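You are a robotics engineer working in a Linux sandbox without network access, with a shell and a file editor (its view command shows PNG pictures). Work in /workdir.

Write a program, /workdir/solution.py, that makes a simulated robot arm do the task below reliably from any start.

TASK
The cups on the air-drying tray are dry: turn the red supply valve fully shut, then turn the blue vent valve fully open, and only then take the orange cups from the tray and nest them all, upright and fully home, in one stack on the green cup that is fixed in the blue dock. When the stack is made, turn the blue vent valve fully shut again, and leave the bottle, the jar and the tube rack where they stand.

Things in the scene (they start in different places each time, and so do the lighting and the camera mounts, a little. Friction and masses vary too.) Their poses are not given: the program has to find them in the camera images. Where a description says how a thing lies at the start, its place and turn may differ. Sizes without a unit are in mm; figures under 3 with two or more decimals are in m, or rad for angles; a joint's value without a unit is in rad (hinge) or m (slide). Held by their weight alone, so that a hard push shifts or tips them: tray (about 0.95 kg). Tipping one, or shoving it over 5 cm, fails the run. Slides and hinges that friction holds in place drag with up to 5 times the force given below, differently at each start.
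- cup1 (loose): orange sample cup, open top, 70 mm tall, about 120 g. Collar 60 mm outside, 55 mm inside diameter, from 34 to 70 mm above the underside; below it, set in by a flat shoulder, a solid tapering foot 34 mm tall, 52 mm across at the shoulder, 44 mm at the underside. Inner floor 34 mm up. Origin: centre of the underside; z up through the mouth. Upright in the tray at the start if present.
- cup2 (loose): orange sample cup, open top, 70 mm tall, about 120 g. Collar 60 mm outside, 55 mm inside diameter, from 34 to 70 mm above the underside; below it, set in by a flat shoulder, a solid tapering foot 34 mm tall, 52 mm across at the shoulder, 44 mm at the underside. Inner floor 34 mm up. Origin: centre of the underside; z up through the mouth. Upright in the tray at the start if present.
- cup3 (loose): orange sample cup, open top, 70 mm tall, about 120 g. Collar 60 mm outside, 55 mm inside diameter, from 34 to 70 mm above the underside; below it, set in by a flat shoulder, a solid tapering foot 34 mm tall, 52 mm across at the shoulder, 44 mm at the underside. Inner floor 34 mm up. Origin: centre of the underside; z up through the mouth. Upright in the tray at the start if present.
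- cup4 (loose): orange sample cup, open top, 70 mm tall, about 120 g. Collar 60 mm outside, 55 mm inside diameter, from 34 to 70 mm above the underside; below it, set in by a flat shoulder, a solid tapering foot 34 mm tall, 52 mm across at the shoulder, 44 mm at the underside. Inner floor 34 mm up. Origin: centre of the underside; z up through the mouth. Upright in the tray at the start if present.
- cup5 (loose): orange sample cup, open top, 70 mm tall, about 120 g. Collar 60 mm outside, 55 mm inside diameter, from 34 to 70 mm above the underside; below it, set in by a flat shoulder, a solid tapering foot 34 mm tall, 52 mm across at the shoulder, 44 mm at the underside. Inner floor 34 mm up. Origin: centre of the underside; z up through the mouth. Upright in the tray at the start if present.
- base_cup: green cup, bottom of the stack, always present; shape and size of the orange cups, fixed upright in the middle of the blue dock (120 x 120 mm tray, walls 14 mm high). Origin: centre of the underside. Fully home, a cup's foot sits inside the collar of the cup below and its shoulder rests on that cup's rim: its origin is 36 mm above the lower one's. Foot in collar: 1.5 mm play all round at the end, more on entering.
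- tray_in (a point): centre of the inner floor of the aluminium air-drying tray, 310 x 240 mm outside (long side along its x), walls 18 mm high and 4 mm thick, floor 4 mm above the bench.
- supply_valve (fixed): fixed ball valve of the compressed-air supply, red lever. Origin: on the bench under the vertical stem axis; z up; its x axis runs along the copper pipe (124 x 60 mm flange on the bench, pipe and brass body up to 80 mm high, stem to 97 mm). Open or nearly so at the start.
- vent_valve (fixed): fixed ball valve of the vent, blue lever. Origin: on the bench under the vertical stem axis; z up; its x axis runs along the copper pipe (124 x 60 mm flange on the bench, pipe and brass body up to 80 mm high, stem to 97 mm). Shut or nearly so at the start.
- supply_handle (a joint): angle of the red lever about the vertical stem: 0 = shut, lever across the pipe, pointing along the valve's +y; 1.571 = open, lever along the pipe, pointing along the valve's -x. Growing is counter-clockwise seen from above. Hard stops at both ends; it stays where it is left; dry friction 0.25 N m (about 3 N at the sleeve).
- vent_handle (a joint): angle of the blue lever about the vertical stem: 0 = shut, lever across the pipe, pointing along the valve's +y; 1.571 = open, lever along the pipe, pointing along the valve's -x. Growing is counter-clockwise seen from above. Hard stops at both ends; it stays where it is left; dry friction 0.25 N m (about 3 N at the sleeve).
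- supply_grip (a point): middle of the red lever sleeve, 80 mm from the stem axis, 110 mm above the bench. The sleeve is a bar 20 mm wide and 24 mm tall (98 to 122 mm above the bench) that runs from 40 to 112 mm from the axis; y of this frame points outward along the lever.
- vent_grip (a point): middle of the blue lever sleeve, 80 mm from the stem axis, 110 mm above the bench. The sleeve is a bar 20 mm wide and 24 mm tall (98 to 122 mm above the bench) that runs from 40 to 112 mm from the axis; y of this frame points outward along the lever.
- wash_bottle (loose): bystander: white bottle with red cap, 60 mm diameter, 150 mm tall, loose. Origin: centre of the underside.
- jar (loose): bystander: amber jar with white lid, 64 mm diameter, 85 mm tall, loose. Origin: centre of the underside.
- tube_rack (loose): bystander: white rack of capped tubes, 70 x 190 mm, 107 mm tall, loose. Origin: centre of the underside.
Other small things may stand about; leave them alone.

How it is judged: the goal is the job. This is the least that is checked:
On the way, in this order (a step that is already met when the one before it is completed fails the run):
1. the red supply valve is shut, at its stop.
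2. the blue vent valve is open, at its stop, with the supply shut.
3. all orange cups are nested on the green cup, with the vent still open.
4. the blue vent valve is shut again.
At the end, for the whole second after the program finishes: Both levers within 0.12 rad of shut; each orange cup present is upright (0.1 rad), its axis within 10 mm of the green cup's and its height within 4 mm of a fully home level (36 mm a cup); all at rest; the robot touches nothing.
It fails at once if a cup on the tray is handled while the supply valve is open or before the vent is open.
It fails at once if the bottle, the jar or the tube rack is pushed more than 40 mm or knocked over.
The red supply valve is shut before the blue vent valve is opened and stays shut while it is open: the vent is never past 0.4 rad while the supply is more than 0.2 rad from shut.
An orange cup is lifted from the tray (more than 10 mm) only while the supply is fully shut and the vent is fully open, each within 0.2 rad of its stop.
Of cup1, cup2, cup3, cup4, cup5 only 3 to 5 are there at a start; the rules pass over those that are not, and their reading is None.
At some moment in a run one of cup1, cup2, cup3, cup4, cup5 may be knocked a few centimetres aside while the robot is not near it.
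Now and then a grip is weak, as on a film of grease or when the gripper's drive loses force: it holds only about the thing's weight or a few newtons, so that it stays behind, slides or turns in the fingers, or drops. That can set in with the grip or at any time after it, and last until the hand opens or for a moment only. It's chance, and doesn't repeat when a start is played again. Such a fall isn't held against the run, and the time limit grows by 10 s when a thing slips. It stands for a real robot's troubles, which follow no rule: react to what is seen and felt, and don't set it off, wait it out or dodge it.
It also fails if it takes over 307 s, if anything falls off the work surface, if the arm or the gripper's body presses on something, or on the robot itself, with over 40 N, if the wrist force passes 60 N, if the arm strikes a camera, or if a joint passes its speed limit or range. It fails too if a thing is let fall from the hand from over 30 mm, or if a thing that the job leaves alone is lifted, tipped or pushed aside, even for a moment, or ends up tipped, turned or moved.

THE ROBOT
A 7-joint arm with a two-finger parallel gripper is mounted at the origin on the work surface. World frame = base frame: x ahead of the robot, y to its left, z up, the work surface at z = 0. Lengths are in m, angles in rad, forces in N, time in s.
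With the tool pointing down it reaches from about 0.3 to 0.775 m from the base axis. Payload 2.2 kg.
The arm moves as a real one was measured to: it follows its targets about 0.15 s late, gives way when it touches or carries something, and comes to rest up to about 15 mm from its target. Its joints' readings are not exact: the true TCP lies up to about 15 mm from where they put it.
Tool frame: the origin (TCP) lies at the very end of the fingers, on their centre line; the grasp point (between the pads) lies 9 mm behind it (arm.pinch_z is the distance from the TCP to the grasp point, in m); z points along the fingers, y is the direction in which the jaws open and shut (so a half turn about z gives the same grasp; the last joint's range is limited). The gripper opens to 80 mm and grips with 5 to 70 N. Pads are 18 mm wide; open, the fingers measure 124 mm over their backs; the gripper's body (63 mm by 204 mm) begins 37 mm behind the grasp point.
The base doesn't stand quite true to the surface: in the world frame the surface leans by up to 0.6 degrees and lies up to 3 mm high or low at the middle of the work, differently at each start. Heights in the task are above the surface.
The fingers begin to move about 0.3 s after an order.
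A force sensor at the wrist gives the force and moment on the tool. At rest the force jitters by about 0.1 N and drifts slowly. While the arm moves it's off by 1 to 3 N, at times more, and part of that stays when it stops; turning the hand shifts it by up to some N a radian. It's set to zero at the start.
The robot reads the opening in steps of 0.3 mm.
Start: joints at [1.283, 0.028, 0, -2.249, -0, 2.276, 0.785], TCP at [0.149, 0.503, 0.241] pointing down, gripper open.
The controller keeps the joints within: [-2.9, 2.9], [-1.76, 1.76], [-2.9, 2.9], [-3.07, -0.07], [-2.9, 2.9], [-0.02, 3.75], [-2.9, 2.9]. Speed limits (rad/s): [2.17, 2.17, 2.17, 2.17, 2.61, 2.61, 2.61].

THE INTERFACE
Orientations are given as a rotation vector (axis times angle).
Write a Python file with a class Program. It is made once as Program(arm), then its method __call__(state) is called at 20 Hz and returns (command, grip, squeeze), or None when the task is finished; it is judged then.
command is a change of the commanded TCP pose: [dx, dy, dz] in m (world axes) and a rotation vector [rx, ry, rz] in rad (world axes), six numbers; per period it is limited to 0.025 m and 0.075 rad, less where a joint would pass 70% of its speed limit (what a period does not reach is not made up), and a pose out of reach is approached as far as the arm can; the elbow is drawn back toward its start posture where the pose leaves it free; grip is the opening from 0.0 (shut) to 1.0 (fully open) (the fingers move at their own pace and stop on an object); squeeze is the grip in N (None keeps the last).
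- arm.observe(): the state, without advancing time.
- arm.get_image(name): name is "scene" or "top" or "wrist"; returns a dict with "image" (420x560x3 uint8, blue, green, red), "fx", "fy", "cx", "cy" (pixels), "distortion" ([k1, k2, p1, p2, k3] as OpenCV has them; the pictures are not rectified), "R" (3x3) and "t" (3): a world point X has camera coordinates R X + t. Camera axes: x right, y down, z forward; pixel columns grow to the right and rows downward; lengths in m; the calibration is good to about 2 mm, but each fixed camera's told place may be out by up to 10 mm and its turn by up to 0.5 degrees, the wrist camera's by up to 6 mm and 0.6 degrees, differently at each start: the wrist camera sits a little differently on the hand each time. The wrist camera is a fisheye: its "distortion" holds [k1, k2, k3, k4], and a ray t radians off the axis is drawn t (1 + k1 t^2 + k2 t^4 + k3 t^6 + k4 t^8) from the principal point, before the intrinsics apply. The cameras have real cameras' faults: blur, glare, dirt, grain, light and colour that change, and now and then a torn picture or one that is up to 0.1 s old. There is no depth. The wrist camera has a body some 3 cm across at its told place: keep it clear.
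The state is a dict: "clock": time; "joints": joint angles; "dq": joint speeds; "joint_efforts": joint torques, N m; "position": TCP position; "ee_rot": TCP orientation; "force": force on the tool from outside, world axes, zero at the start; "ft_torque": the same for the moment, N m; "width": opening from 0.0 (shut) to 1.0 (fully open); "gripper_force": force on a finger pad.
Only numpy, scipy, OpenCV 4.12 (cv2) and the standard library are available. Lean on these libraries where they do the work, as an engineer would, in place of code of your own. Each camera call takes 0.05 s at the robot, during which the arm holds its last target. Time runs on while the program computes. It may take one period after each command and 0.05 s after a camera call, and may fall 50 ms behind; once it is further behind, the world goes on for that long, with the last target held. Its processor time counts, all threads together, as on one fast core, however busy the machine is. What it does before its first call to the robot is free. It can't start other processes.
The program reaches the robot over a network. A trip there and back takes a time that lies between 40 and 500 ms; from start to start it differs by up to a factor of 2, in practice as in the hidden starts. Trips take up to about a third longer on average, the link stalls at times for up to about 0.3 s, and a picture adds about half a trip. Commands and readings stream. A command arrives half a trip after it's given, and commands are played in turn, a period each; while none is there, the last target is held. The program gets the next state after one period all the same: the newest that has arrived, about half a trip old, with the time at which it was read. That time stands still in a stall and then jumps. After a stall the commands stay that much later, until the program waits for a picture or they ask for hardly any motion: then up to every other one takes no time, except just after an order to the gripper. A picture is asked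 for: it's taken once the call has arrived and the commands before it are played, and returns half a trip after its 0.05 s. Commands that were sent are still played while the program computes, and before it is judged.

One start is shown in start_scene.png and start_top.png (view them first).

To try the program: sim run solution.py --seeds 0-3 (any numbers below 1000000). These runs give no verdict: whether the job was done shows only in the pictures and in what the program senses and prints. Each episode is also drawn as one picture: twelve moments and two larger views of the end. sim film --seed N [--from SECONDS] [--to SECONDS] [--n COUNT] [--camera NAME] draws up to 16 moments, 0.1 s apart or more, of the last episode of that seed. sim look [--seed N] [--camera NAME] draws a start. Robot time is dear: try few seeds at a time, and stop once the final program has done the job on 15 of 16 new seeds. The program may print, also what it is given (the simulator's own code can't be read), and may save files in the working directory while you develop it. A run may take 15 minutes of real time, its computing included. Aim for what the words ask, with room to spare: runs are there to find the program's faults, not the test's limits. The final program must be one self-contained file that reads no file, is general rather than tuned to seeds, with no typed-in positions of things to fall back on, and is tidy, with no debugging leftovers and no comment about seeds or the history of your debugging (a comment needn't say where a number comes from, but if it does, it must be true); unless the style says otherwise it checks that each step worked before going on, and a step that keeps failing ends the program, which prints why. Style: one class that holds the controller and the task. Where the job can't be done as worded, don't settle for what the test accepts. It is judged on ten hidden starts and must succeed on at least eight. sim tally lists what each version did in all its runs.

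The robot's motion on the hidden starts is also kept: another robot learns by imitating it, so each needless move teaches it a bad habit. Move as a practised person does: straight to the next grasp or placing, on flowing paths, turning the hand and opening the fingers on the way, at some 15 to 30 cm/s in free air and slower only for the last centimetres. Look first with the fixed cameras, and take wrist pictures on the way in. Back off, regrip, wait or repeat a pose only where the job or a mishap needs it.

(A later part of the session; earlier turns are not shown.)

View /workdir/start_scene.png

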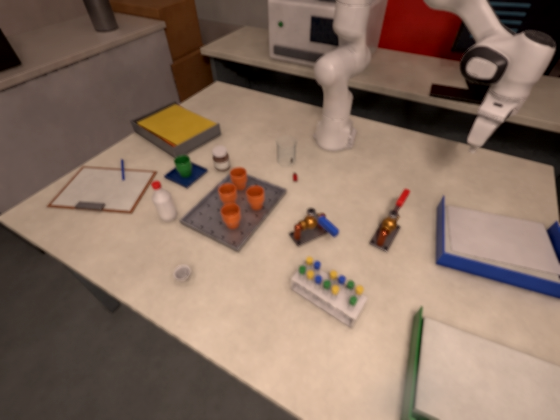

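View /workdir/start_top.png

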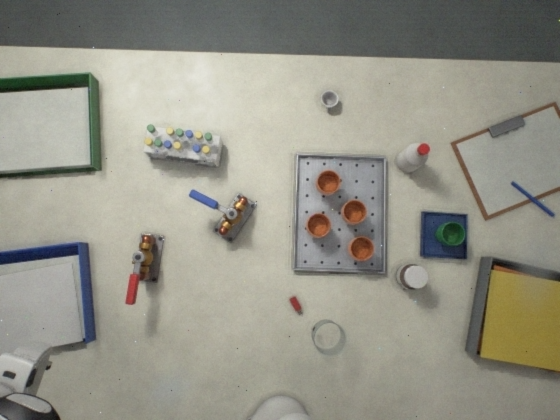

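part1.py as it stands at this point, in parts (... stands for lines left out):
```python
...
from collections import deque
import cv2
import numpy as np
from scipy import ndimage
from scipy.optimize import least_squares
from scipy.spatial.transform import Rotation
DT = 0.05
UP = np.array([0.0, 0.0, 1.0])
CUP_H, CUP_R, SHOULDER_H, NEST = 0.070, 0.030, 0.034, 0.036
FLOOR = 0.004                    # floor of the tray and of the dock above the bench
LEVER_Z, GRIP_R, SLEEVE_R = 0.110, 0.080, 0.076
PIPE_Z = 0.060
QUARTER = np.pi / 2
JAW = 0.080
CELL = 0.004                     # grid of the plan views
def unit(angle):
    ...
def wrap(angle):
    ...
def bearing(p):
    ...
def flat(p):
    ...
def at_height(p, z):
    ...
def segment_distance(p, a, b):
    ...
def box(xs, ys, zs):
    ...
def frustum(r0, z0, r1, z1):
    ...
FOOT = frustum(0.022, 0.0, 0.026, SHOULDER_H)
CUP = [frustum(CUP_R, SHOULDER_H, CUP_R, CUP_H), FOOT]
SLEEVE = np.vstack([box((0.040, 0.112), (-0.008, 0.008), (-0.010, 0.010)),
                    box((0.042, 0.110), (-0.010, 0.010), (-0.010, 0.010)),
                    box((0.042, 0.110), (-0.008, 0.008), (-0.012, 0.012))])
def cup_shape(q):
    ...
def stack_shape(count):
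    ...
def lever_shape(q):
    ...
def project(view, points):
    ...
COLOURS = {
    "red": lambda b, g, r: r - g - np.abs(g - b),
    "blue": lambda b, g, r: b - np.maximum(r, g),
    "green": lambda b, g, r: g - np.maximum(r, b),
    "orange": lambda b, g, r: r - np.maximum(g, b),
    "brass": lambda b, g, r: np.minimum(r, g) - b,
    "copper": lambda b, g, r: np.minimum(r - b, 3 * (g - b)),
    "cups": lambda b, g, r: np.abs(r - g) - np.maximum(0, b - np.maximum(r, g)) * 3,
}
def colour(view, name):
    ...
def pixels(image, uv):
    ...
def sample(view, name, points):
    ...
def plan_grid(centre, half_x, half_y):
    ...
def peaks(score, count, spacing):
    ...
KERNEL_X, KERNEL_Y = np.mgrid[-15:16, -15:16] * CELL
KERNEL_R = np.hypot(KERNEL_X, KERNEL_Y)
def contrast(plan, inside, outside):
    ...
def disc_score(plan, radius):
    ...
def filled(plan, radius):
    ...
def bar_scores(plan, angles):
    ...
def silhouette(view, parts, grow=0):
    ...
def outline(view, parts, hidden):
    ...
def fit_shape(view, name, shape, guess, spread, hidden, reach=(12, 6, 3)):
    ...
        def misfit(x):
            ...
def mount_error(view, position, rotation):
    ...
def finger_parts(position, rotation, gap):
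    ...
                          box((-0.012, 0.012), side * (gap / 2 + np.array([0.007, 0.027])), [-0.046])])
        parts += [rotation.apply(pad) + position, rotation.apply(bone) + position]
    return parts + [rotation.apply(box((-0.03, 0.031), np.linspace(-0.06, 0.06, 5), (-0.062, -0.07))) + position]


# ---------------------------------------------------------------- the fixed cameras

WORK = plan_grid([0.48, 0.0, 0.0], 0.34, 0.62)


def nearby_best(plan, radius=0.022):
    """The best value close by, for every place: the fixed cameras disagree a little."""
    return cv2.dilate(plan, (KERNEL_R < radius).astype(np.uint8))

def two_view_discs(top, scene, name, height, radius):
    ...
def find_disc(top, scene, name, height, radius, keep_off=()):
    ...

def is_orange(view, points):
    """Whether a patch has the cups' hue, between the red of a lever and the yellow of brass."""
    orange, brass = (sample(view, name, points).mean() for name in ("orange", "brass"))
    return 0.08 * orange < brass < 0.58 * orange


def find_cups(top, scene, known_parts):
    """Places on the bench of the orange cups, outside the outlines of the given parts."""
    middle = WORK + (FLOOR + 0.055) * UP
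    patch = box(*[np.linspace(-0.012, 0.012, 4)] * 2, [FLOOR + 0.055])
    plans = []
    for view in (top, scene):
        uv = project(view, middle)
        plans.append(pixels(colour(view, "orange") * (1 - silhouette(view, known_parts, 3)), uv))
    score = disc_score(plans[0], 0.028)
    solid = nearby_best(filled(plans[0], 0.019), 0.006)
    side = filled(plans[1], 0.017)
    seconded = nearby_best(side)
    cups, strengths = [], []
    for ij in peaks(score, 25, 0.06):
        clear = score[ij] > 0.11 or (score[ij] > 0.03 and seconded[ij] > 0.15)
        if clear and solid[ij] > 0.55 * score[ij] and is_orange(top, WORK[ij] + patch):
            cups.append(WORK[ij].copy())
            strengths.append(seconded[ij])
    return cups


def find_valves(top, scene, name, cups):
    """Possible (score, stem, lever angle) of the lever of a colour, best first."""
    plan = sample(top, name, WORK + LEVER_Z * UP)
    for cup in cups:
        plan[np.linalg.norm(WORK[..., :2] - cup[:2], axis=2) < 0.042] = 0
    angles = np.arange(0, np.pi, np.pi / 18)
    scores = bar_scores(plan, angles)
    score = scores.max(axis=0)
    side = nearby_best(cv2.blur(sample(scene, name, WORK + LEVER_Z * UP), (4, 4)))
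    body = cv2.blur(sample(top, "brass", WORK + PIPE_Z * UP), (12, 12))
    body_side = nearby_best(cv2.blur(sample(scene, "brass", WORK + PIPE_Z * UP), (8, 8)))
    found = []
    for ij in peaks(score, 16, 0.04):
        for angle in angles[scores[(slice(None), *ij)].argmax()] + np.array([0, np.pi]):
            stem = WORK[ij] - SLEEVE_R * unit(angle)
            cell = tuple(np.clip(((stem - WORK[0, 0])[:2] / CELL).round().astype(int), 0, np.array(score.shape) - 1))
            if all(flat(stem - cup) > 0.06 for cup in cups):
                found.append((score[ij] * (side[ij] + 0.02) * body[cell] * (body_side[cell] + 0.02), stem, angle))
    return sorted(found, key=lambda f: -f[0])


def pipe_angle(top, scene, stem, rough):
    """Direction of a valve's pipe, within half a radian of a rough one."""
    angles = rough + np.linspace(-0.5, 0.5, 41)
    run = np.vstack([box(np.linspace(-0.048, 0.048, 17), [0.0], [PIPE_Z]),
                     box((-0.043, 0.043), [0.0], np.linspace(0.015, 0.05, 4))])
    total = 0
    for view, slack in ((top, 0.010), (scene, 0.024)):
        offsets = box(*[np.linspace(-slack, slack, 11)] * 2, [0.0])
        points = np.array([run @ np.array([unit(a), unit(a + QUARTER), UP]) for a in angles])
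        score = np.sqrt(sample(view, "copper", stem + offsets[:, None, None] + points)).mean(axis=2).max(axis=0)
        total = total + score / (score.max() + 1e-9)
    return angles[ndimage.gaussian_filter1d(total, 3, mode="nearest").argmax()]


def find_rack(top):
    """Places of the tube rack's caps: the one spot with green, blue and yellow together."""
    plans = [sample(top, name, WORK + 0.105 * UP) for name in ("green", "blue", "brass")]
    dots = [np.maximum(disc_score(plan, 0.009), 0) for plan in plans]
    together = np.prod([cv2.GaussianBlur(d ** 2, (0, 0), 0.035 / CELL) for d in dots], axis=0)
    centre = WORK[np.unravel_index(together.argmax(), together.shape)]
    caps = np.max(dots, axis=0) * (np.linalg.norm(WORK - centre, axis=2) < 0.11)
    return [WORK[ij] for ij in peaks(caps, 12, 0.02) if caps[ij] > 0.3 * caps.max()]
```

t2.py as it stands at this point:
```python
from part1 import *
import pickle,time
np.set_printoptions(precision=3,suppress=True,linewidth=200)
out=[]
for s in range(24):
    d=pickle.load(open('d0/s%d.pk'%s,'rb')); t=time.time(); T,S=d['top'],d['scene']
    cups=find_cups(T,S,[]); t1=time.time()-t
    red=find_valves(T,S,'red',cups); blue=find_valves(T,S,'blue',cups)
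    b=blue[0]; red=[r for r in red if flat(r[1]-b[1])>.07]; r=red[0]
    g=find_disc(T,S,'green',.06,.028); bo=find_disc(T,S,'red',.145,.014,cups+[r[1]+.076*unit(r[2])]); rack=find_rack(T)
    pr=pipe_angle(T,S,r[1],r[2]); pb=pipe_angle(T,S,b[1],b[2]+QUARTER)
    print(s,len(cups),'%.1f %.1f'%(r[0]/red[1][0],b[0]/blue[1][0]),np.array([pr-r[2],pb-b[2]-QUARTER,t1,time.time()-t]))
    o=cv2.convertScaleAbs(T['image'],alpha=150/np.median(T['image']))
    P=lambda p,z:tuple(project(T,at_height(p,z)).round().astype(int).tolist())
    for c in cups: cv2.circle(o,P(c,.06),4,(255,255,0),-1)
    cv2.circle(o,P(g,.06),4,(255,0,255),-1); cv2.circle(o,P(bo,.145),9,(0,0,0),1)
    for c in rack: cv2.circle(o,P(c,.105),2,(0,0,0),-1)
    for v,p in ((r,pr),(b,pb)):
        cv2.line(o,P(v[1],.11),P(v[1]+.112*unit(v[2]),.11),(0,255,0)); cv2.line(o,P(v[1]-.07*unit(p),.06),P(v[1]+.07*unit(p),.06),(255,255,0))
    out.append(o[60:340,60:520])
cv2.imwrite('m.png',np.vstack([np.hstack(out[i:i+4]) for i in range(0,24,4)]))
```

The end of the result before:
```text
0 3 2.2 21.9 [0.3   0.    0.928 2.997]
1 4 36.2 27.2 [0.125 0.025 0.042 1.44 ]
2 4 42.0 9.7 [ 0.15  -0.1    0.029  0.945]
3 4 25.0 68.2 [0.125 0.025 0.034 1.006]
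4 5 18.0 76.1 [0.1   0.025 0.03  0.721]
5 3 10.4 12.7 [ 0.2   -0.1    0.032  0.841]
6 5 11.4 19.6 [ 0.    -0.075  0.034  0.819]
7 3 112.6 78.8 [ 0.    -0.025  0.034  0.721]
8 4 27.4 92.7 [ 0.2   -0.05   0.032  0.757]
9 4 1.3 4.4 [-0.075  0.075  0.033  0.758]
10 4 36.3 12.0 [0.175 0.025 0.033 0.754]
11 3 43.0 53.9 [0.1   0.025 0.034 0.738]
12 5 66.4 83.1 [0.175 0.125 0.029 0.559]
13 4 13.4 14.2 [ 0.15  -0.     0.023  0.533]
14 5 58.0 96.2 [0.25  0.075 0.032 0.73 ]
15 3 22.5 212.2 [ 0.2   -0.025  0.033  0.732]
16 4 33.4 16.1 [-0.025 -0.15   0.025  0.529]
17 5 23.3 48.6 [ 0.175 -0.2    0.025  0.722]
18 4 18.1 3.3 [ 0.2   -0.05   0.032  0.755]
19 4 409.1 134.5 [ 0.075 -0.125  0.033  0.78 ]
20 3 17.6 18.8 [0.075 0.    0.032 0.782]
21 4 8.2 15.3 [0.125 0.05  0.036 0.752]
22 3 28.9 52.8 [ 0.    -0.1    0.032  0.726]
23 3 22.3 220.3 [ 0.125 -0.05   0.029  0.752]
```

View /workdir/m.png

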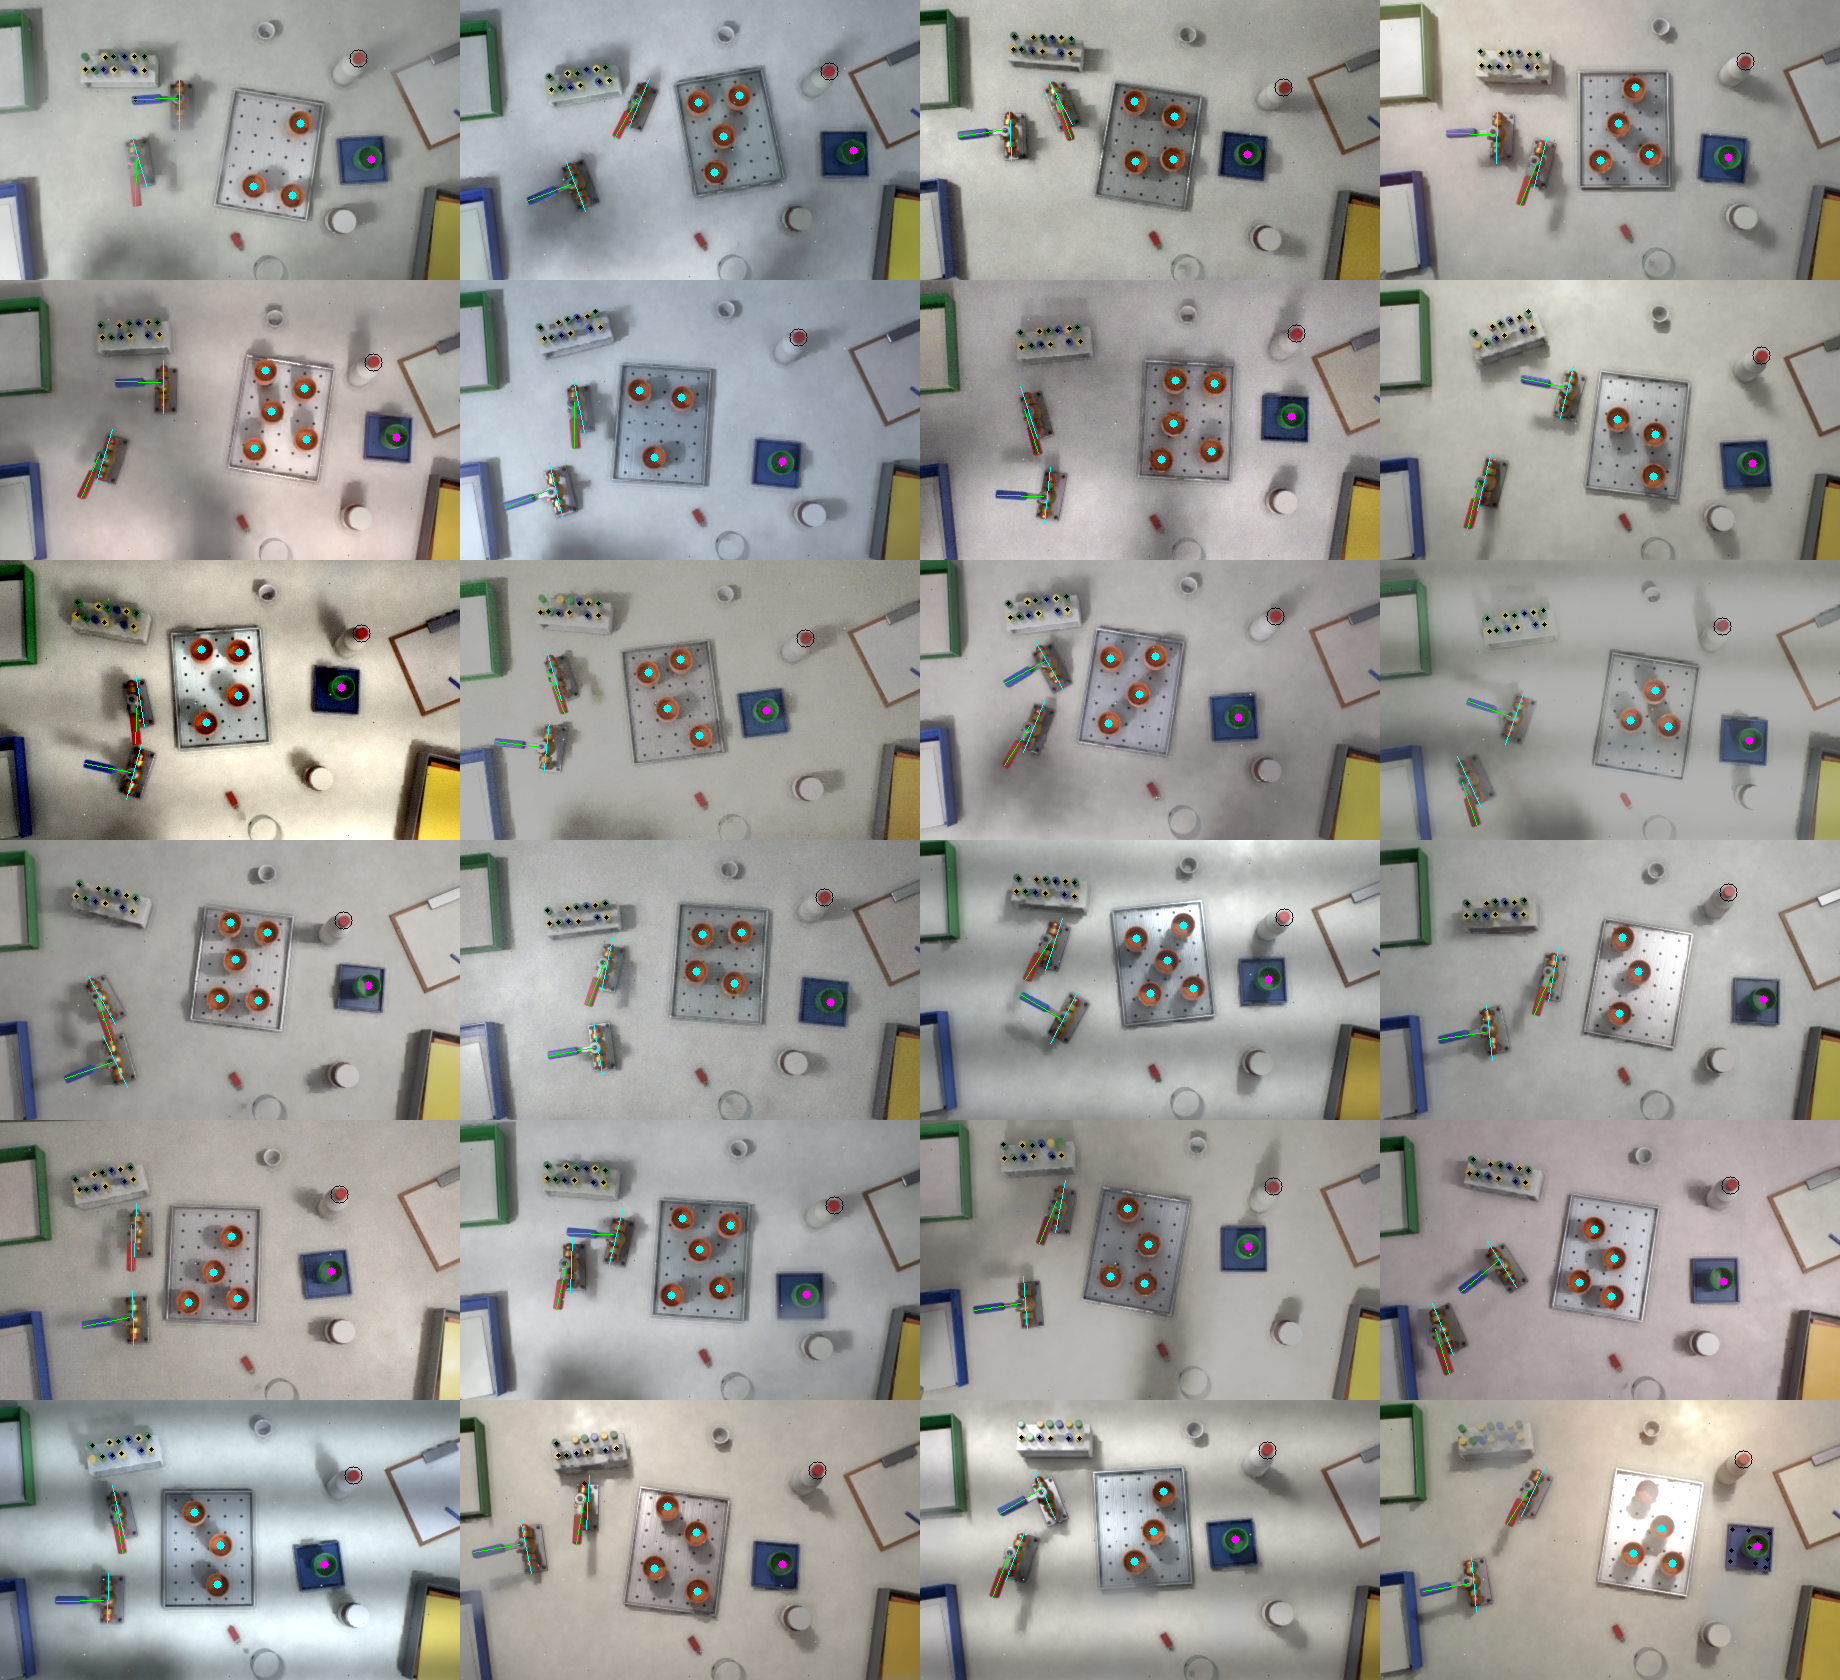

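```bash
cd /workdir; python3 - <<'E'
s=open('part1.py').read()
a=s.index('def pipe_angle('); b=s.index('def find_rack(')
s=s[:a]+s[b:]
s=s.replace('def find_rack(top):','def find_rack(top, dock):').replace('''    centre = WORK[np.unravel_index(together''','''    together[np.linalg.norm(WORK - dock, axis=2) < 0.14] = 0
    centre = WORK[np.unravel_index(together''').replace("[0.48, 0.0, 0.0], 0.34, 0.62","[0.51, 0.0, 0.0], 0.36, 0.62")
a=s.index('def find_cups('); b=s.index('def find_valves(')
s=s[:a]+'''def find_cups(top, scene, known_parts):
    """Places on the bench of the orange cups, outside the outlines of the given parts."""
    middle = (FLOOR + 0.055) * UP
    patch = box(*[np.linspace(-0.012, 0.012, 4)] * 2, [middle[2]])
    top_uv, scene_uv = project(top, WORK + middle), project(scene, WORK + middle)
    above = pixels(colour(top, "orange") * (1 - silhouette(top, known_parts, 2)), top_uv)
    aside = colour(scene, "orange") * (1 - silhouette(scene, known_parts, 3))
    score = disc_score(above, 0.028)
    solid = nearby_best(filled(above, 0.019), 0.006)
    seconded = nearby_best(filled(pixels(aside, scene_uv), 0.017))
    cups = []
    for ij in peaks(score, 25, 0.06):
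        clear = score[ij] > 0.11 or (score[ij] > 0.03 and seconded[ij] > 0.15)
        if clear and solid[ij] > 0.55 * score[ij] and is_orange(top, WORK[ij] + patch):
            cups.append(WORK[ij].copy())
    # Glare or the arm may hide a cup from above; it is then what is left over in the side view.
    found = [part + cup + FLOOR * UP for cup in cups for part in CUP]
    rest = pixels(aside * (1 - silhouette(scene, found, 5)), scene_uv)
    solid = cv2.GaussianBlur(filled(rest, 0.021), (0, 0), 1.5)
    for ij in peaks(solid, 5, 0.09):
        if solid[ij] > 0.12 and is_orange(scene, WORK[ij] + patch) and all(flat(WORK[ij] - c) > 0.06 for c in cups):
            cups.append(WORK[ij].copy())
    return cups


'''+s[b:]
open('part1.py','w').write(s)
t=open('t2.py').read()
t=t.replace("find_rack(T)","find_rack(T,g)").replace("pr=pipe_angle(T,S,r[1],r[2]); pb=pipe_angle(T,S,b[1],b[2]+QUARTER)","pr=pb=0").replace("np.array([pr-r[2],pb-b[2]-QUARTER,t1,time.time()-t])","np.array([flat(r[1]-b[1]),t1,time.time()-t]),red[1][1:],r[1:], np.array(cups)[-1]").replace(">.07]",">.1]")
open('t2.py','w').write(t)
E
python3 t2.py
cat > part2.py <<'E'
# ---------------------------------------------------------------- the hand among the things

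# The underside of the hand as discs: tool x, y, z and radius.
HAND = np.array([(0.0, s * y, z, r) for s in (-1, 1) for y, z, r in ((0.046, 0.0, 0.012), (0.051, -0.02, 0.013))]
                + [(0.0, y, -0.046, 0.033) for y in np.linspace(-0.075, 0.075, 7)]
                + [(0.080, 0.016, -0.070, 0.024)])
CUP_GRIP = 0.022                 # fingertips below the rim
HELD_CUP = np.array([(0.0, 0.0, CUP_H - CUP_GRIP, CUP_R)])
LEVER_GAP = 0.046
LEVER_GRIP = 0.014               # fingertips below the top of the sleeve


def hand_rotation(yaw, pitch=0.0):
    """Fingers down, the camera toward `yaw`; `pitch` swings the fingers toward the camera's side."""
    return Rotation.from_euler("ZXY", [yaw, np.pi, pitch])


def gaps(pose, discs, obstacles):
    """Sideways and upward gaps from each disc of the hand to each upright cylinder (x, y, top, radius)."""
    centres = hand_rotation(*pose[3:]).apply(discs[:, :3]) + pose[:3]
    apart = centres[:, None] - obstacles[:, :3]
    return np.hypot(apart[..., 0], apart[..., 1]) - discs[:, 3:] - obstacles[:, 3], apart[..., 2]


def wrist_room(position, yaw):
    """How far the last joint is from its nearer limit."""
    return 2.9 - abs(np.pi / 4 + bearing(position) - yaw)


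def elbow_angle(p):
    span = np.hypot(flat(p) - 0.088, p[2] - 0.123)
    return np.arccos(np.clip((span ** 2 - 0.3266 ** 2 - 0.3928 ** 2) / (2 * 0.3266 * 0.3928), -1, 0.98))


def upper_hull(heights):
    """Indices of the corners of the lowest arch over evenly spaced heights."""
    corners = [0]
    while corners[-1] < len(heights) - 1:
        i = corners[-1]
        slopes = (heights[i + 1:] - heights[i]) / np.arange(1, len(heights) - i)
        corners.append(i + 1 + np.flatnonzero(slopes >= slopes.max() - 1e-9)[-1])
    return corners


class Program:
    """The controller and the task.  Steps are generators that yield once a period.

    A pose is (x, y, z, yaw, pitch) in the frame of the arm's own readings.  Places found by the
    fixed cameras are brought into that frame by adding `shift`, which the wrist camera updates.
    """

    LAG = 6                      # periods from a command to its showing in the readings
    CRUISE = 0.26

    def __init__(self, arm):
        self.arm = arm
        self.job = self.task()
        self.state = None
        self.gap, self.squeeze = JAW, 20.0
        self.bias = np.zeros(6)
        self.free = True         # no contact expected, so the arm's offset may be trimmed out
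        self.shift = np.zeros(3)
        self.mount = np.zeros(3)
        self.stacked = 0

    def __call__(self, state):
        self.state = state
        try:
            next(self.job)
        except StopIteration:
            return None
        except RuntimeError as reason:
            self.say(f"stopped: {reason}")
            return None
        return self.command(), self.gap / JAW, self.squeeze

    def say(self, text):
        print(f"{self.state['clock']:6.1f} s  {text}")

    # ------------------------------------------------------------ motion

    @property
    def position(self):
        return self.state["position"]

    @property
    def width(self):
        return self.state["width"] * JAW

    def start_control(self):
        rotation = Rotation.from_rotvec(self.state["ee_rot"])
        self.goal = np.array([*self.position, bearing(rotation.apply([1, 0, 0])), 0.0])
        self.recent = deque([self.goal.copy()] * 5, maxlen=5)
        self.path = deque([self.goal.copy()] * (self.LAG + 4), maxlen=self.LAG + 4)
        self.sent = self.position.copy(), rotation

    def command(self):
        """Round off the goal's path, and trim out the arm's offset along axes that are nearly still."""
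        self.recent.append(self.goal.copy())
        pose = np.mean(self.recent, axis=0)
        self.path.append(pose)
        if self.free:
            due = self.path[-1 - self.LAG]
            turn = hand_rotation(*due[3:]) * Rotation.from_rotvec(self.state["ee_rot"]).inv()
            error = np.append(due[:3] - self.position, turn.as_rotvec())
            moved = np.ptp(self.path, axis=0)
            unsure = np.append(moved[:3] / 0.008, [(moved[3] + moved[4]) / 0.05] * 3)
            self.bias += 0.11 * error / (1 + unsure ** 2 + (np.linalg.norm(moved[:3]) / 0.06) ** 2)
            self.bias = np.clip(self.bias, *np.outer([-1, 1], [0.025] * 3 + [0.12] * 3))
        position = pose[:3] + self.bias[:3]
        rotation = Rotation.from_rotvec(self.bias[3:]) * hand_rotation(*pose[3:])
        step = np.append(position - self.sent[0], (rotation * self.sent[1].inv()).as_rotvec())
        self.sent = position, rotation
        return step

    def step_toward(self, pose, speed):
        """Advance the goal by one period within the joints' speeds; True once it is there."""
        delta = pose - self.goal
        probe = self.goal + 0.02 * delta
        swing = wrap(bearing(probe) - bearing(self.goal)) / 0.02
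        bend = (elbow_angle(probe) - elbow_angle(self.goal)) / 0.02
        time = max(np.linalg.norm(delta[:3]) / speed, np.hypot(delta[3], delta[4]) / 1.25,
                   abs(delta[3] - swing) / 1.5, abs(bend) / 1.1)
        self.goal = pose.copy() if time <= DT else self.goal + delta * DT / time
        return time <= DT

    def pose_at(self, position, yaw=None, pitch=None):
        return np.array([*position, self.goal[3] if yaw is None else yaw, self.goal[4] if pitch is None else pitch])

    def move(self, pose, speed, abort=None):
        while not (abort and abort()):
            there = self.step_toward(pose, speed)
            yield
            if there:
                return

    def wait(self, seconds):
        for _ in range(round(seconds / DT)):
            yield

    def halt(self):
        """Drop the rest of the motion and stay about where the arm is."""
        self.goal[:3] = self.position
        self.recent.extend([self.goal.copy()] * 3)

    def travel(self, pose, discs=HAND, floor=0.0, abort=None):
        """Go straight to above a pose, on the lowest arch that clears everything on the way."""
        line = np.linspace(self.goal, pose, 25)
        obstacles = self.obstacles()
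        heights = np.full(len(line), floor)
        for i, p in enumerate(line):
            side, above = gaps(p, discs, obstacles)
            heights[i] = max(floor, p[2] + 0.032 - above[side < 0.025].min(initial=1.0))
        heights[[0, -1]] = np.maximum(heights[[0, -1]], line[[0, -1], 2])
        line[:, 2] = heights
        for i in upper_hull(heights):
            yield from self.move(line[i], self.CRUISE if i else 0.2, abort)

    def lower(self, pose, mouth, slack, speed):
        """Come down on a pose, passing the height `mouth` only when within `slack` of its axis."""
        self.goal[2] = min(self.goal[2], self.recent[-1][2])
        yield from self.move(self.pose_at(at_height(pose, max(mouth, self.goal[2] - 0.012)), *pose[3:]), 0.12)
        for _ in range(60):
            if flat(self.position - pose[:3]) < slack:
                break
            self.step_toward(self.pose_at(at_height(pose, mouth)), speed)
            yield
        rest = self.state["force"][2]
        blocked = lambda: self.state["force"][2] - rest > 7
        yield from self.move(pose, speed, blocked)
        return not blocked()

    def close_on(self, squeeze):
        """Shut the fingers until they stand still."""
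        self.gap, self.squeeze = 0.0, squeeze
        start, widths = self.width, deque(maxlen=3)
        for _ in range(40):
            yield
            widths.append((self.state["clock"], self.width))
            (t0, w0), (t1, w1) = widths[0], widths[-1]
            if w1 < start - 0.003 and t1 - t0 > 0.07 and w0 - w1 < 0.0007:
                return

    def open_to(self, gap):
        self.gap = gap
        for _ in range(30):
            if self.width > gap - 0.008:
                return
            yield

    # ------------------------------------------------------------ seeing

    def picture(self, name):
        view = dict(self.arm.get_image(name))
        self.state = self.arm.observe()
        return view

    def wrist_picture(self):
        """A wrist picture with the mount's error taken out, the hand's pose and what the hand hides."""
        view = self.picture("wrist")
        rotation = Rotation.from_matrix(view["R"].T) * self.camera_turn.inv()
        position = -view["R"].T @ view["t"] - rotation.apply(self.camera_place)
        view["t"] = view["t"] - view["R"] @ rotation.apply(self.mount)
        view["hand"] = position, rotation
        view["hidden"] = silhouette(view, finger_parts(position, rotation, self.width), 3)
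        return view

    def calibrate_wrist(self):
        for _ in range(4):
            view = self.picture("wrist")
            rotation = Rotation.from_rotvec(self.state["ee_rot"])
            self.camera_turn = rotation.inv() * Rotation.from_matrix(view["R"].T)
            self.camera_place = rotation.inv().apply(-view["R"].T @ view["t"] - self.position)
            mount = mount_error(view, self.position, rotation)
            if mount is not None:
                self.mount = mount
                return
        self.say("fingertips not made out; using the wrist camera's told place")

    def survey(self):
        """Find everything with the fixed cameras."""
        for _ in range(4):
            top, scene = self.picture("top"), self.picture("scene")
            cups = find_cups(top, scene, [])
            vents, supplies = (find_valves(top, scene, name, cups) for name in ("blue", "red"))
            supplies = [s for s in supplies if vents and flat(s[1] - vents[0][1]) > 0.1]
            if len(cups) >= 3 and supplies:
                break
        else:
            raise RuntimeError("the fixed cameras do not show the cups and both valves")
        self.tray = np.median(cups, axis=0)
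        self.cups = [c for c in cups if flat(c - self.tray) < 0.27]
        self.supply, self.vent = (
            {"name": name, "colour": hue, "place": stem, "stem": None, "angle": angle}
            for name, hue, (_, stem, angle) in (("supply", "red", supplies[0]), ("vent", "blue", vents[0])))
        self.dock = find_disc(top, scene, "green", FLOOR + 0.055, 0.028)
        self.rim = None
        sleeve = self.supply["place"] + SLEEVE_R * unit(self.supply["angle"])
        bottle = find_disc(top, scene, "red", 0.145, 0.014, cups + [sleeve, self.supply["place"], self.vent["place"]])
        self.bystanders = [(*bottle[:2], 0.152, 0.032)] + [(*c[:2], 0.107, 0.025) for c in find_rack(top, self.dock)]
        self.say(f"{len(self.cups)} cups on the tray")

    def stack_rim(self):
        """Centre of the stack's top rim."""
        green = self.dock + self.shift + (FLOOR + CUP_H) * UP if self.rim is None else self.rim
        return green + self.stacked * NEST * UP

    def obstacles(self, but=None):
        rows = list(self.bystanders)
        rows += [(*c[:2], FLOOR + CUP_H, CUP_R) for c in self.cups if c is not but]
        for valve in (self.supply, self.vent):
            rows.append((*valve["place"][:2], 0.085, 0.055))
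            rows += [(*(valve["place"] + r * unit(valve["angle"]))[:2], 0.122, 0.016) for r in (0, 0.05, 0.075, 0.1)]
        return np.vstack([np.array(rows) + np.append(self.shift, 0), np.append(self.stack_rim(), CUP_R)])

    def clearance(self, pose, but=None, stack=True):
        obstacles = self.obstacles(but)
        return np.maximum(*gaps(pose, HAND, obstacles if stack else obstacles[:-1])).min()

    # ------------------------------------------------------------ valves

    def locate_lever(self, valve, stem):
        """Stem and angle of a lever from a wrist picture, or None."""
        for _ in range(3):
            view = self.wrist_picture()
            grid = plan_grid(stem + SLEEVE_R * unit(valve["angle"]), 0.11, 0.11)
            angles = valve["angle"] + np.linspace(-0.3, 0.3, 7)
            scores = bar_scores(sample(view, valve["colour"], grid), angles)[:, 15:-15, 15:-15]
            k, i, j = np.unravel_index(scores.argmax(), scores.shape)
            guess = [*(grid[i + 15, j + 15] - SLEEVE_R * unit(angles[k])), angles[k]]
            q, share = fit_shape(view, valve["colour"], lever_shape, guess, [0.01, 0.01, 0.008, 0.1], view["hidden"])
            self.say(f"lever fit {np.round(q, 4)} {share:.2f}")
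            if share > 0.55 and abs(q[2] - stem[2]) < 0.025:
                return q[:3], q[3]
            yield from self.wait(0.1)
        return None

    def grasp_lever(self, valve, remaining):
        """Take hold of a lever's sleeve, with room in the wrist to turn it by `remaining`."""
        stem = valve["place"] + self.shift + LEVER_Z * UP if valve["stem"] is None else valve["stem"]

        def room(offset):
            return min(wrist_room(stem + GRIP_R * unit(a), a + offset)
                       for a in (valve["angle"], valve["angle"] + remaining))

        offsets = np.pi * np.arange(-3, 3)
        offset = min(offsets, key=lambda o: abs(valve["angle"] + o - self.goal[3]) + 40 * max(0, 0.22 - room(o)))
        over = stem + GRIP_R * unit(valve["angle"])
        self.gap = max(LEVER_GAP, 0.060)
        yield from self.travel(self.pose_at(over + 0.095 * UP, valve["angle"] + offset, 0.0))
        yield from self.move(self.pose_at(over + 0.050 * UP), 0.11)
        seen = yield from self.locate_lever(valve, stem)
        if seen is None:
            return False
        stem, valve["angle"] = seen
        valve["stem"] = stem
        self.shift = stem - valve["place"] - LEVER_Z * UP
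        self.gap = LEVER_GAP
        grip = stem + GRIP_R * unit(valve["angle"]) + (0.012 - LEVER_GRIP) * UP
        if not (yield from self.lower(self.pose_at(grip, valve["angle"] + offset), stem[2] + 0.024, 0.008, 0.1)):
            self.halt()
            return False
        yield from self.close_on(25.0)
        return 0.014 < self.width < 0.028

    def swing_lever(self, valve, sense, remaining):
        """Turn the held lever until it meets its stop, due within `remaining`; True if it was felt."""
        stem, first = valve["stem"], valve["angle"]
        start, yaw = bearing(self.goal[:3] - stem), self.goal[3]
        zero, height = self.state["force"].copy(), self.goal[2]
        twist_zero = self.state["ft_torque"][2]
        self.free = False
        ahead, drags, track, felt = 0.0, [], deque(maxlen=4), False

        def place(turned, lead):
            a = start + sense * turned
            point = stem + GRIP_R * (unit(a) + sense * lead * unit(a + QUARTER))
            return self.pose_at(at_height(point, height), yaw + sense * turned)

        for _ in range(240):
            arm = self.position - stem
            turned = sense * wrap(bearing(arm) - start)
            force = self.state["force"] - zero
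            drag = -sense * (np.cross(arm, force)[2] + self.state["ft_torque"][2] - twist_zero) / GRIP_R
            track.append((self.state["clock"], turned, self.width))
            (t0, a0, w0), (t1, a1, w1) = track[0], track[-1]
            rate = (a1 - a0) / max(t1 - t0, DT)
            if rate > 0.25:
                drags.append(drag)
            usual = np.median(drags) if len(drags) > 3 else 17.0
            if drag > usual + 7 and rate < 0.2 and w1 - w0 < 0.001:
                felt = True
                break
            if np.linalg.norm(force) > 38 or turned > remaining + 0.6:
                break
            slow = ahead - max(usual if len(drags) > 3 else 0, 0) * 0.012 > remaining - 0.2
            ahead = min(ahead + (0.45 if slow else 1.1) * DT, turned + 0.9)
            follow = np.clip(turned + 0.4 * max(rate, 0) + 0.08, 0, ahead)
            self.goal = place(follow, ahead - follow)
            yield
        self.goal = place(turned, 0.04)
        self.gap = LEVER_GAP
        valve["angle"] = first + sense * turned
        self.say(f"turned {turned:.2f} drag {usual:.1f} {drag:.1f} felt {felt}")
        yield from self.open_to(LEVER_GAP)
        self.free = True
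        return felt

    def turn_valve(self, valve, sense):
        """Turn a valve through its quarter turn: sense +1 opens it, -1 shuts it."""
        origin = None
        for _ in range(4):
            done = 0.0 if origin is None else sense * (valve["angle"] - origin)
            held = yield from self.grasp_lever(valve, sense * (QUARTER - done))
            if not held:
                self.say(f"missed the {valve['name']} lever")
                yield from self.open_to(LEVER_GAP)
                continue
            origin = valve["angle"] if origin is None else origin
            felt = yield from self.swing_lever(valve, sense, QUARTER - sense * (valve["angle"] - origin))
            view = self.wrist_picture()
            q, share = fit_shape(view, valve["colour"], lambda a: lever_shape([*(valve["stem"] + a[:3]), a[3]]),
                                 [0, 0, 0, valve["angle"]], [0.002, 0.002, 0.002, 0.1], view["hidden"], (25, 10, 4))
            self.say(f"after: {np.round(q, 4)} hand {valve['angle']:.3f} share {share:.2f}")
            if share > 0.5:
                valve["angle"] = q[3]
            done = sense * (valve["angle"] - origin)
            if felt and done > QUARTER - 0.3:
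                self.say(f"{valve['name']} valve {'open' if sense > 0 else 'shut'}: at its stop after {done:.2f} rad")
                return
            self.say(f"the {valve['name']} lever is not at its stop yet")
        raise RuntimeError(f"the {valve['name']} valve could not be turned to its stop")

    # ------------------------------------------------------------ cups

    def update_cups(self, top, scene):
        """Follow the cups that are left; one that is out of sight keeps its last place."""
        known = stack_shape(self.stacked)(self.dock + (FLOOR + CUP_H + self.stacked * NEST) * UP)
        known += [frustum(0.05, 0.0, 0.05, 0.09) + valve["place"] for valve in (self.supply, self.vent)]
        seen = [c for c in find_cups(top, scene, known) if flat(c - self.tray) < 0.27]
        if len(seen) < len(self.cups):
            seen += [c for c in self.cups if all(flat(c - s) > 0.06 for s in seen)]
        self.cups = seen

    def choose_dock_yaw(self):
        pose = self.pose_at(self.stack_rim() + (NEST - CUP_GRIP) * UP)

        def cost(yaw):
            pose[3] = yaw
            return (abs(yaw - self.goal[3]) + 40 * max(0, 0.45 - wrist_room(pose, yaw))
                    + 100 * max(0, 0.03 - self.clearance(pose, stack=False)))

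        return min(np.arange(-2.8, 3.8, 0.1), key=cost)

    def choose_yaw(self, cup):
        """The least turn of the hand that leaves room round a cup, and its cost."""
        pose = self.pose_at(cup + self.shift + (FLOOR + CUP_H - CUP_GRIP) * UP, pitch=0.0)
        obstacles = self.obstacles(cup)

        def cost(yaw):
            pose[3] = yaw
            return (abs(yaw - self.goal[3]) + abs(yaw - self.dock_yaw) + 40 * max(0, 0.25 - wrist_room(pose, yaw))
                    + 200 * max(0, 0.018 - np.maximum(*gaps(pose, HAND, obstacles)).min()))

        return min(((cost(y), y) for y in self.dock_yaw + np.arange(-2.7, 1.6, 0.15)))

    def locate_cup(self, rim):
        """Rim centre of the upright cup nearest to an expected one, from a wrist picture, or None."""
        for _ in range(3):
            view = self.wrist_picture()
            grid = plan_grid(rim - 0.008 * UP, 0.13, 0.13)
            plan = sample(view, "orange", grid)
            plan = np.tanh(plan / max(0.03, 0.3 * np.percentile(plan, 98)))
            score = disc_score(plan, 0.029) * (np.linalg.norm(grid - rim, axis=2) < 0.075)
            options = [grid[ij] for ij in peaks(score, 3, 0.05) if score[ij] > 0.5 * score.max()]
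            for option in sorted(options, key=lambda p: flat(p - rim)):
                q, share = fit_shape(view, "orange", cup_shape, at_height(option, rim[2]), [0.01, 0.01, 0.008], view["hidden"])
                self.say(f"cup fit {np.round(q, 4)} {np.round(q - rim, 4)} {share:.2f}")
                if share > 0.55 and abs(q[2] - rim[2]) < 0.02:
                    return q
            yield from self.wait(0.1)
        return None

    def dropped(self):
        return self.width < 0.045

    def pick(self):
        """Grasp the handiest cup by its collar; True if it is held."""
        plans = [(*self.choose_yaw(c), i) for i, c in enumerate(self.cups)]
        _, yaw, index = min(plans, key=lambda p: p[0] + 8 * flat(self.cups[p[2]] - self.dock))
        cup = self.cups[index]
        rim = cup + self.shift + (FLOOR + CUP_H) * UP
        self.gap = JAW
        yield from self.travel(self.pose_at(rim + 0.085 * UP, yaw, 0.0))
        yield from self.move(self.pose_at(rim + 0.040 * UP), 0.11)
        seen = yield from self.locate_cup(rim)
        if seen is None:
            del self.cups[index]
            return False
        if flat(seen - rim) < 0.025:
            self.shift += seen - rim
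        if not (yield from self.lower(self.pose_at(seen - CUP_GRIP * UP), seen[2] + 0.012, 0.005, 0.1)):
            self.halt()
            return False
        yield from self.close_on(30.0)
        view = self.wrist_picture()
        q, share = fit_shape(view, "orange", cup_shape, at_height(view["hand"][0], seen[2]), [0.005, 0.005, 0.003], view["hidden"])
        self.held = view["hand"][1].inv().apply(q - view["hand"][0])
        self.say(f"held {np.round(self.held, 4)} {share:.2f} width {self.width:.4f} force {self.state['gripper_force']:.1f}")
        if abs(self.width - 2 * CUP_R) > 0.005:
            return False
        del self.cups[index]
        return True

    def place(self):
        """Carry the held cup to the stack and nest it; True if it went home."""
        rim = self.stack_rim()
        drop = CUP_H + self.held[2]
        yield from self.travel(self.pose_at(rim + (drop + 0.045) * UP, self.dock_yaw), np.vstack([HAND, HELD_CUP]),
                               0.105 + drop + self.shift[2], self.dropped)
        yield from self.move(self.pose_at(rim + (drop + 0.020) * UP), 0.07, self.dropped)
        if self.dropped():
            raise RuntimeError("dropped")
        view = self.wrist_picture()
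        position, rotation = view["hand"]
        held = position + rotation.apply(self.held)
        hidden = view["hidden"] | silhouette(view, cup_shape(held), 4)
        q, share = fit_shape(view, "cups", stack_shape(self.stacked), rim, [0.01, 0.01, 0.002], hidden, (22, 10, 5, 3))
        self.say(f"stack fit {np.round(q, 4)} {np.round(q - rim, 4)} {share:.2f}")
        if self.rim is None:
            self.rim = q
        rim = self.stack_rim()
        seat = rim + NEST * UP - hand_rotation(self.dock_yaw).apply(self.held)
        yield from self.lower(self.pose_at(seat + 0.008 * UP), seat[2] + SHOULDER_H + 0.008, 0.0025, 0.07)
        self.free = False
        rest = self.state["force"][2]
        yield from self.move(self.pose_at(seat - 0.012 * UP), 0.04, lambda: self.state["force"][2] - rest > 3)
        for _ in range(10):
            if self.state["force"][2] - rest > 3:
                break
            yield
        self.say(f"seat {np.round(self.position - seat, 4)} force {np.round(self.state['force'], 1)}")
        self.goal[2] = self.position[2] - 0.002
        self.gap = JAW
        yield
        top, scene = self.picture("top"), self.picture("scene")
        yield from self.open_to(JAW)
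        self.free = True
        self.stacked += 1
        view = self.wrist_picture()
        q, share = fit_shape(view, "cups", stack_shape(self.stacked), self.stack_rim(), [0.005, 0.005, 0.003], view["hidden"])
        self.say(f"placed fit {np.round(q - self.stack_rim(), 4)} {share:.2f}")
        yield from self.move(self.pose_at(self.goal[:3] + 0.02 * UP), 0.15)
        self.update_cups(top, scene)
        return True

    def stack_cups(self):
        self.dock_yaw = self.choose_dock_yaw()
        while self.cups:
            if (yield from self.pick()):
                yield from self.place()
            else:
                raise RuntimeError("missed")

    # ------------------------------------------------------------ the job

    def task(self):
        self.start_control()
        self.calibrate_wrist()
        self.survey()
        yield from self.turn_valve(self.supply, -1)
        yield from self.turn_valve(self.vent, +1)
        yield from self.stack_cups()
        yield from self.turn_valve(self.vent, -1)
        yield from self.move(self.pose_at(self.goal[:3] + 0.06 * UP), 0.18)
        yield from self.wait(0.5)
        self.say("done")
E
cat > hook.py <<'E'


import pickle, os, time
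_P = Program
class Program(_P):
    def __init__(s, arm):
        super().__init__(arm); s._log=[]; s._views=[]; s._say=[]
    def picture(s, name):
        v=super().picture(name); s._views.append((name,s.state['clock'],v,len(s._log))); return v
    def __call__(s, st):
        try: r=super().__call__(st)
        except Exception:
            import traceback; print(traceback.format_exc()); r=None
        s._log.append((st,s.goal.copy(),s.path[-1].copy(),s.bias.copy(),s.gap))
        if r is None:
            k='%d'%(time.time_ns()%10**11//1000)
            keep=('image','R','t','fx','fy','cx','cy','distortion','hand','hidden')
            os.makedirs('runs',exist_ok=True)
            pickle.dump((s._log,[(n,c,{a:v[a] for a in keep if a in v},i) for n,c,v,i in s._views]),open('runs/%s.pk'%k,'wb')); print('DUMP',k)
        return r
E
cat > go.sh <<'E'
cat part1.py part2.py > solution.py; cat solution.py hook.py > dev.py
sim run dev.py --seeds $1 > last.txt; cat last.txt >> all.txt
python3 - <<'P'
import re,os
t=open('last.txt').read()
for blk in re.split(r'(?m)^(?=seed \d+:)',t):
    m=re.match(r'seed (\d+):',blk); k=re.search(r'DUMP (\d+)',blk)
    if m and k: os.rename('runs/%s.pk'%k[1],'runs/s%s.pk'%m[1])
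print(t)
P
E
time bash go.sh 3
```

```text
0 3 1.9 24.5 [0.179 0.112 0.643] (array([ 0.397, -0.611,  0.   ]), np.float64(1.3962634015954636)) (array([0.506, 0.212, 0.   ]), np.float64(3.141592653589793)) [ 0.418 -0.168  0.   ]
1 4 42.4 34.1 [0.261 0.027 0.484] (array([ 0.389, -0.595,  0.   ]), np.float64(1.3962634015954636)) (array([0.652, 0.134, 0.   ]), np.float64(2.6179938779914944)) [ 0.47  -0.056  0.   ]
2 4 19.3 50.7 [0.148 0.025 0.474] (array([ 0.401, -0.607,  0.   ]), np.float64(1.3962634015954636)) (array([0.661, 0.222, 0.   ]), np.float64(3.490658503988659)) [0.51  0.024 0.   ]
3 4 24.7 58.8 [0.131 0.025 0.509] (array([ 0.393, -0.619,  0.   ]), np.float64(1.3962634015954636)) (array([0.477, 0.186, 0.   ]), np.float64(2.792526803190927)) [ 0.502 -0.092  0.   ]
4 5 19.4 229.0 [0.232 0.024 0.475] (array([ 0.385, -0.611,  0.   ]), np.float64(1.3962634015954636)) (array([0.461, 0.326, 0.   ]), np.float64(2.792526803190927)) [ 0.482 -0.056  0.   ]
5 3 8.8 40.0 [0.219 0.027 0.478] (array([ 0.385, -0.607,  0.   ]), np.float64(1.3962634015954636)) (array([0.586, 0.268, 0.   ]), np.float64(3.141592653589793)) [0.454 0.08  0.   ]
6 5 10.4 22.9 [0.21  0.026 0.481] (array([ 0.397, -0.615,  0.   ]), np.float64(1.3962634015954636)) (array([0.573, 0.29 , 0.   ]), np.float64(3.490658503988659)) [ 0.486 -0.172  0.   ]
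7 3 118.7 113.6 [0.305 0.025 0.471] (array([ 0.393, -0.615,  0.   ]), np.float64(1.3962634015954636)) (array([0.389, 0.315, 0.   ]), np.float64(2.96705972839036)) [ 0.558 -0.008  0.   ]
8 4 33.8 80.4 [0.181 0.025 0.492] (array([ 0.393, -0.623,  0.   ]), np.float64(1.3962634015954636)) (array([0.55 , 0.204, 0.   ]), np.float64(3.141592653589793)) [ 0.682 -0.04   0.   ]
9 4 1.4 23.6 [0.194 0.025 0.466] (array([ 0.401, -0.611,  0.   ]), np.float64(1.3962634015954636)) (array([0.645, 0.342, 0.   ]), np.float64(3.490658503988659)) [0.642 0.1   0.   ]
10 4 33.2 13.3 [0.163 0.027 0.506] (array([ 0.393, -0.611,  0.   ]), np.float64(1.3962634015954636)) (array([0.456, 0.278, 0.   ]), np.float64(2.6179938779914944)) [0.47  0.088 0.   ]
11 3 41.3 47.9 [0.195 0.027 0.497] (array([ 0.381, -0.611,  0.   ]), np.float64(1.3962634015954636)) (array([0.345, 0.366, 0.   ]), np.float64(3.490658503988659)) [ 0.57  -0.108  0.   ]
12 5 59.8 263.2 [0.161 0.027 0.512] (array([ 0.393, -0.603,  0.   ]), np.float64(1.3962634015954636)) (array([0.505, 0.314, 0.   ]), np.float64(3.490658503988659)) [0.506 0.02  0.   ]
13 4 14.2 13.3 [0.208 0.026 0.474] (array([ 0.401, -0.607,  0.   ]), np.float64(1.3962634015954636)) (array([0.597, 0.214, 0.   ]), np.float64(2.792526803190927)) [ 0.55  -0.112  0.   ]
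14 5 52.9 128.7 [0.203 0.028 0.497] (array([ 0.393, -0.607,  0.   ]), np.float64(1.3962634015954636)) (array([0.625, 0.254, 0.   ]), np.float64(2.792526803190927)) [ 0.678 -0.088  0.   ]
15 3 23.8 259.6 [0.216 0.027 0.499] (array([ 0.397, -0.607,  0.   ]), np.float64(1.3962634015954636)) (array([0.553, 0.158, 0.   ]), np.float64(2.792526803190927)) [ 0.566 -0.06   0.   ]
16 4 180.8 76.3 [0.236 0.026 0.483] (array([ 0.385, -0.627,  0.   ]), np.float64(1.3962634015954636)) (array([0.646, 0.244, 0.   ]), np.float64(3.141592653589793)) [0.534 0.044 0.   ]
17 5 25.3 71.2 [0.133 0.028 0.491] (array([ 0.385, -0.599,  0.   ]), np.float64(1.3962634015954636)) (array([0.521, 0.319, 0.   ]), np.float64(2.96705972839036)) [0.45  0.064 0.   ]
18 4 19.6 31.4 [0.266 0.032 0.53 ] (array([ 0.397, -0.603,  0.   ]), np.float64(1.3962634015954636)) (array([0.669, 0.246, 0.   ]), np.float64(2.792526803190927)) [0.574 0.016 0.   ]
19 4 384.9 296.4 [0.216 0.026 0.525] (array([ 0.405, -0.611,  0.   ]), np.float64(1.3962634015954636)) (array([0.393, 0.41 , 0.   ]), np.float64(3.490658503988659)) [ 0.574 -0.02   0.   ]
20 3 18.6 18.8 [0.224 0.026 0.477] (array([ 0.393, -0.627,  0.   ]), np.float64(1.3962634015954636)) (array([0.613, 0.257, 0.   ]), np.float64(3.316125578789226)) [ 0.53  -0.004  0.   ]
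21 4 7.9 18.6 [0.189 0.027 0.507] (array([ 0.401, -0.607,  0.   ]), np.float64(1.3962634015954636)) (array([0.673, 0.243, 0.   ]), np.float64(2.96705972839036)) [0.662 0.04  0.   ]
22 3 26.6 22.1 [0.167 0.026 0.491] (array([ 0.389, -0.615,  0.   ]), np.float64(1.3962634015954636)) (array([0.517, 0.342, 0.   ]), np.float64(2.792526803190927)) [0.498 0.044 0.   ]
23 3 21.2 942.0 [0.271 0.025 0.502] (array([ 0.389, -0.623,  0.   ]), np.float64(1.3962634015954636)) (array([0.664, 0.19 , 0.   ]), np.float64(2.6179938779914944)) [ 0.57  -0.144  0.   ]
seed 3: ran (27.4 s, 0.91 s of it while the program computed)
  peaks (forces smoothed over 0.04 s; joint_speed as a share of its limit): {'wrist_N': 41.29, 'joint_speed': 0.58}
  printed:
       0.5 s  4 cups on the tray
       3.4 s  lever fit [0.4831 0.1941 0.1072 2.8554] 1.00
       6.8 s  turned 1.46 drag 5.8 17.9 felt True
       7.7 s  after: [-5.8000e-03  1.0000e-04  2.4000e-03  1.3394e+00] hand 1.396 share 0.95
       7.7 s  supply valve shut: at its stop after 1.52 rad
       9.2 s  lever fit [0.5475 0.2934 0.1055 1.6298] 0.90
      12.6 s  turned 1.06 drag 17.5 36.1 felt False
      13.4 s  after: [0.0054 0.004  0.0048 2.7781] hand 2.693 share 0.98
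      13.4 s  the vent lever is not at its stop yet
      14.5 s  lever fit [0.5507 0.2945 0.103  2.7883] 0.94
      16.7 s  turned -0.06 drag 17.0 24.4 felt True
      17.5 s  after: [0.0032 0.0033 0.0057 2.7865] hand 2.725 share 0.99
      17.5 s  the vent lever is not at its stop yet
      18.6 s  lever fit [0.5539 0.2968 0.1084 2.7866] 0.92
      21.0 s  turned -0.02 drag 17.0 25.2 felt True
      21.8 s  after: [-2.0000e-04  1.8000e-03  8.0000e-04  2.7905e+00] hand 2.765 share 0.96
      21.8 s  the vent lever is not at its stop yet
      22.9 s  lever fit [0.5585 0.2953 0.1041 2.7945] 0.96
      25.1 s  turned -0.03 drag 17.0 24.2 felt True
      25.9 s  after: [-0.0052  0.004   0.0052  2.7922] hand 2.766 share 0.94
      25.9 s  the vent lever is not at its stop yet
      25.9 s  stopped: the vent valve could not be turned to its stop
    DUMP 40792029
seed 3 drawn, picture: /workdir/pics/film_28_3.png
1 run


real	0m32.927s
user	0m0.076s
sys	0m0.016s
```

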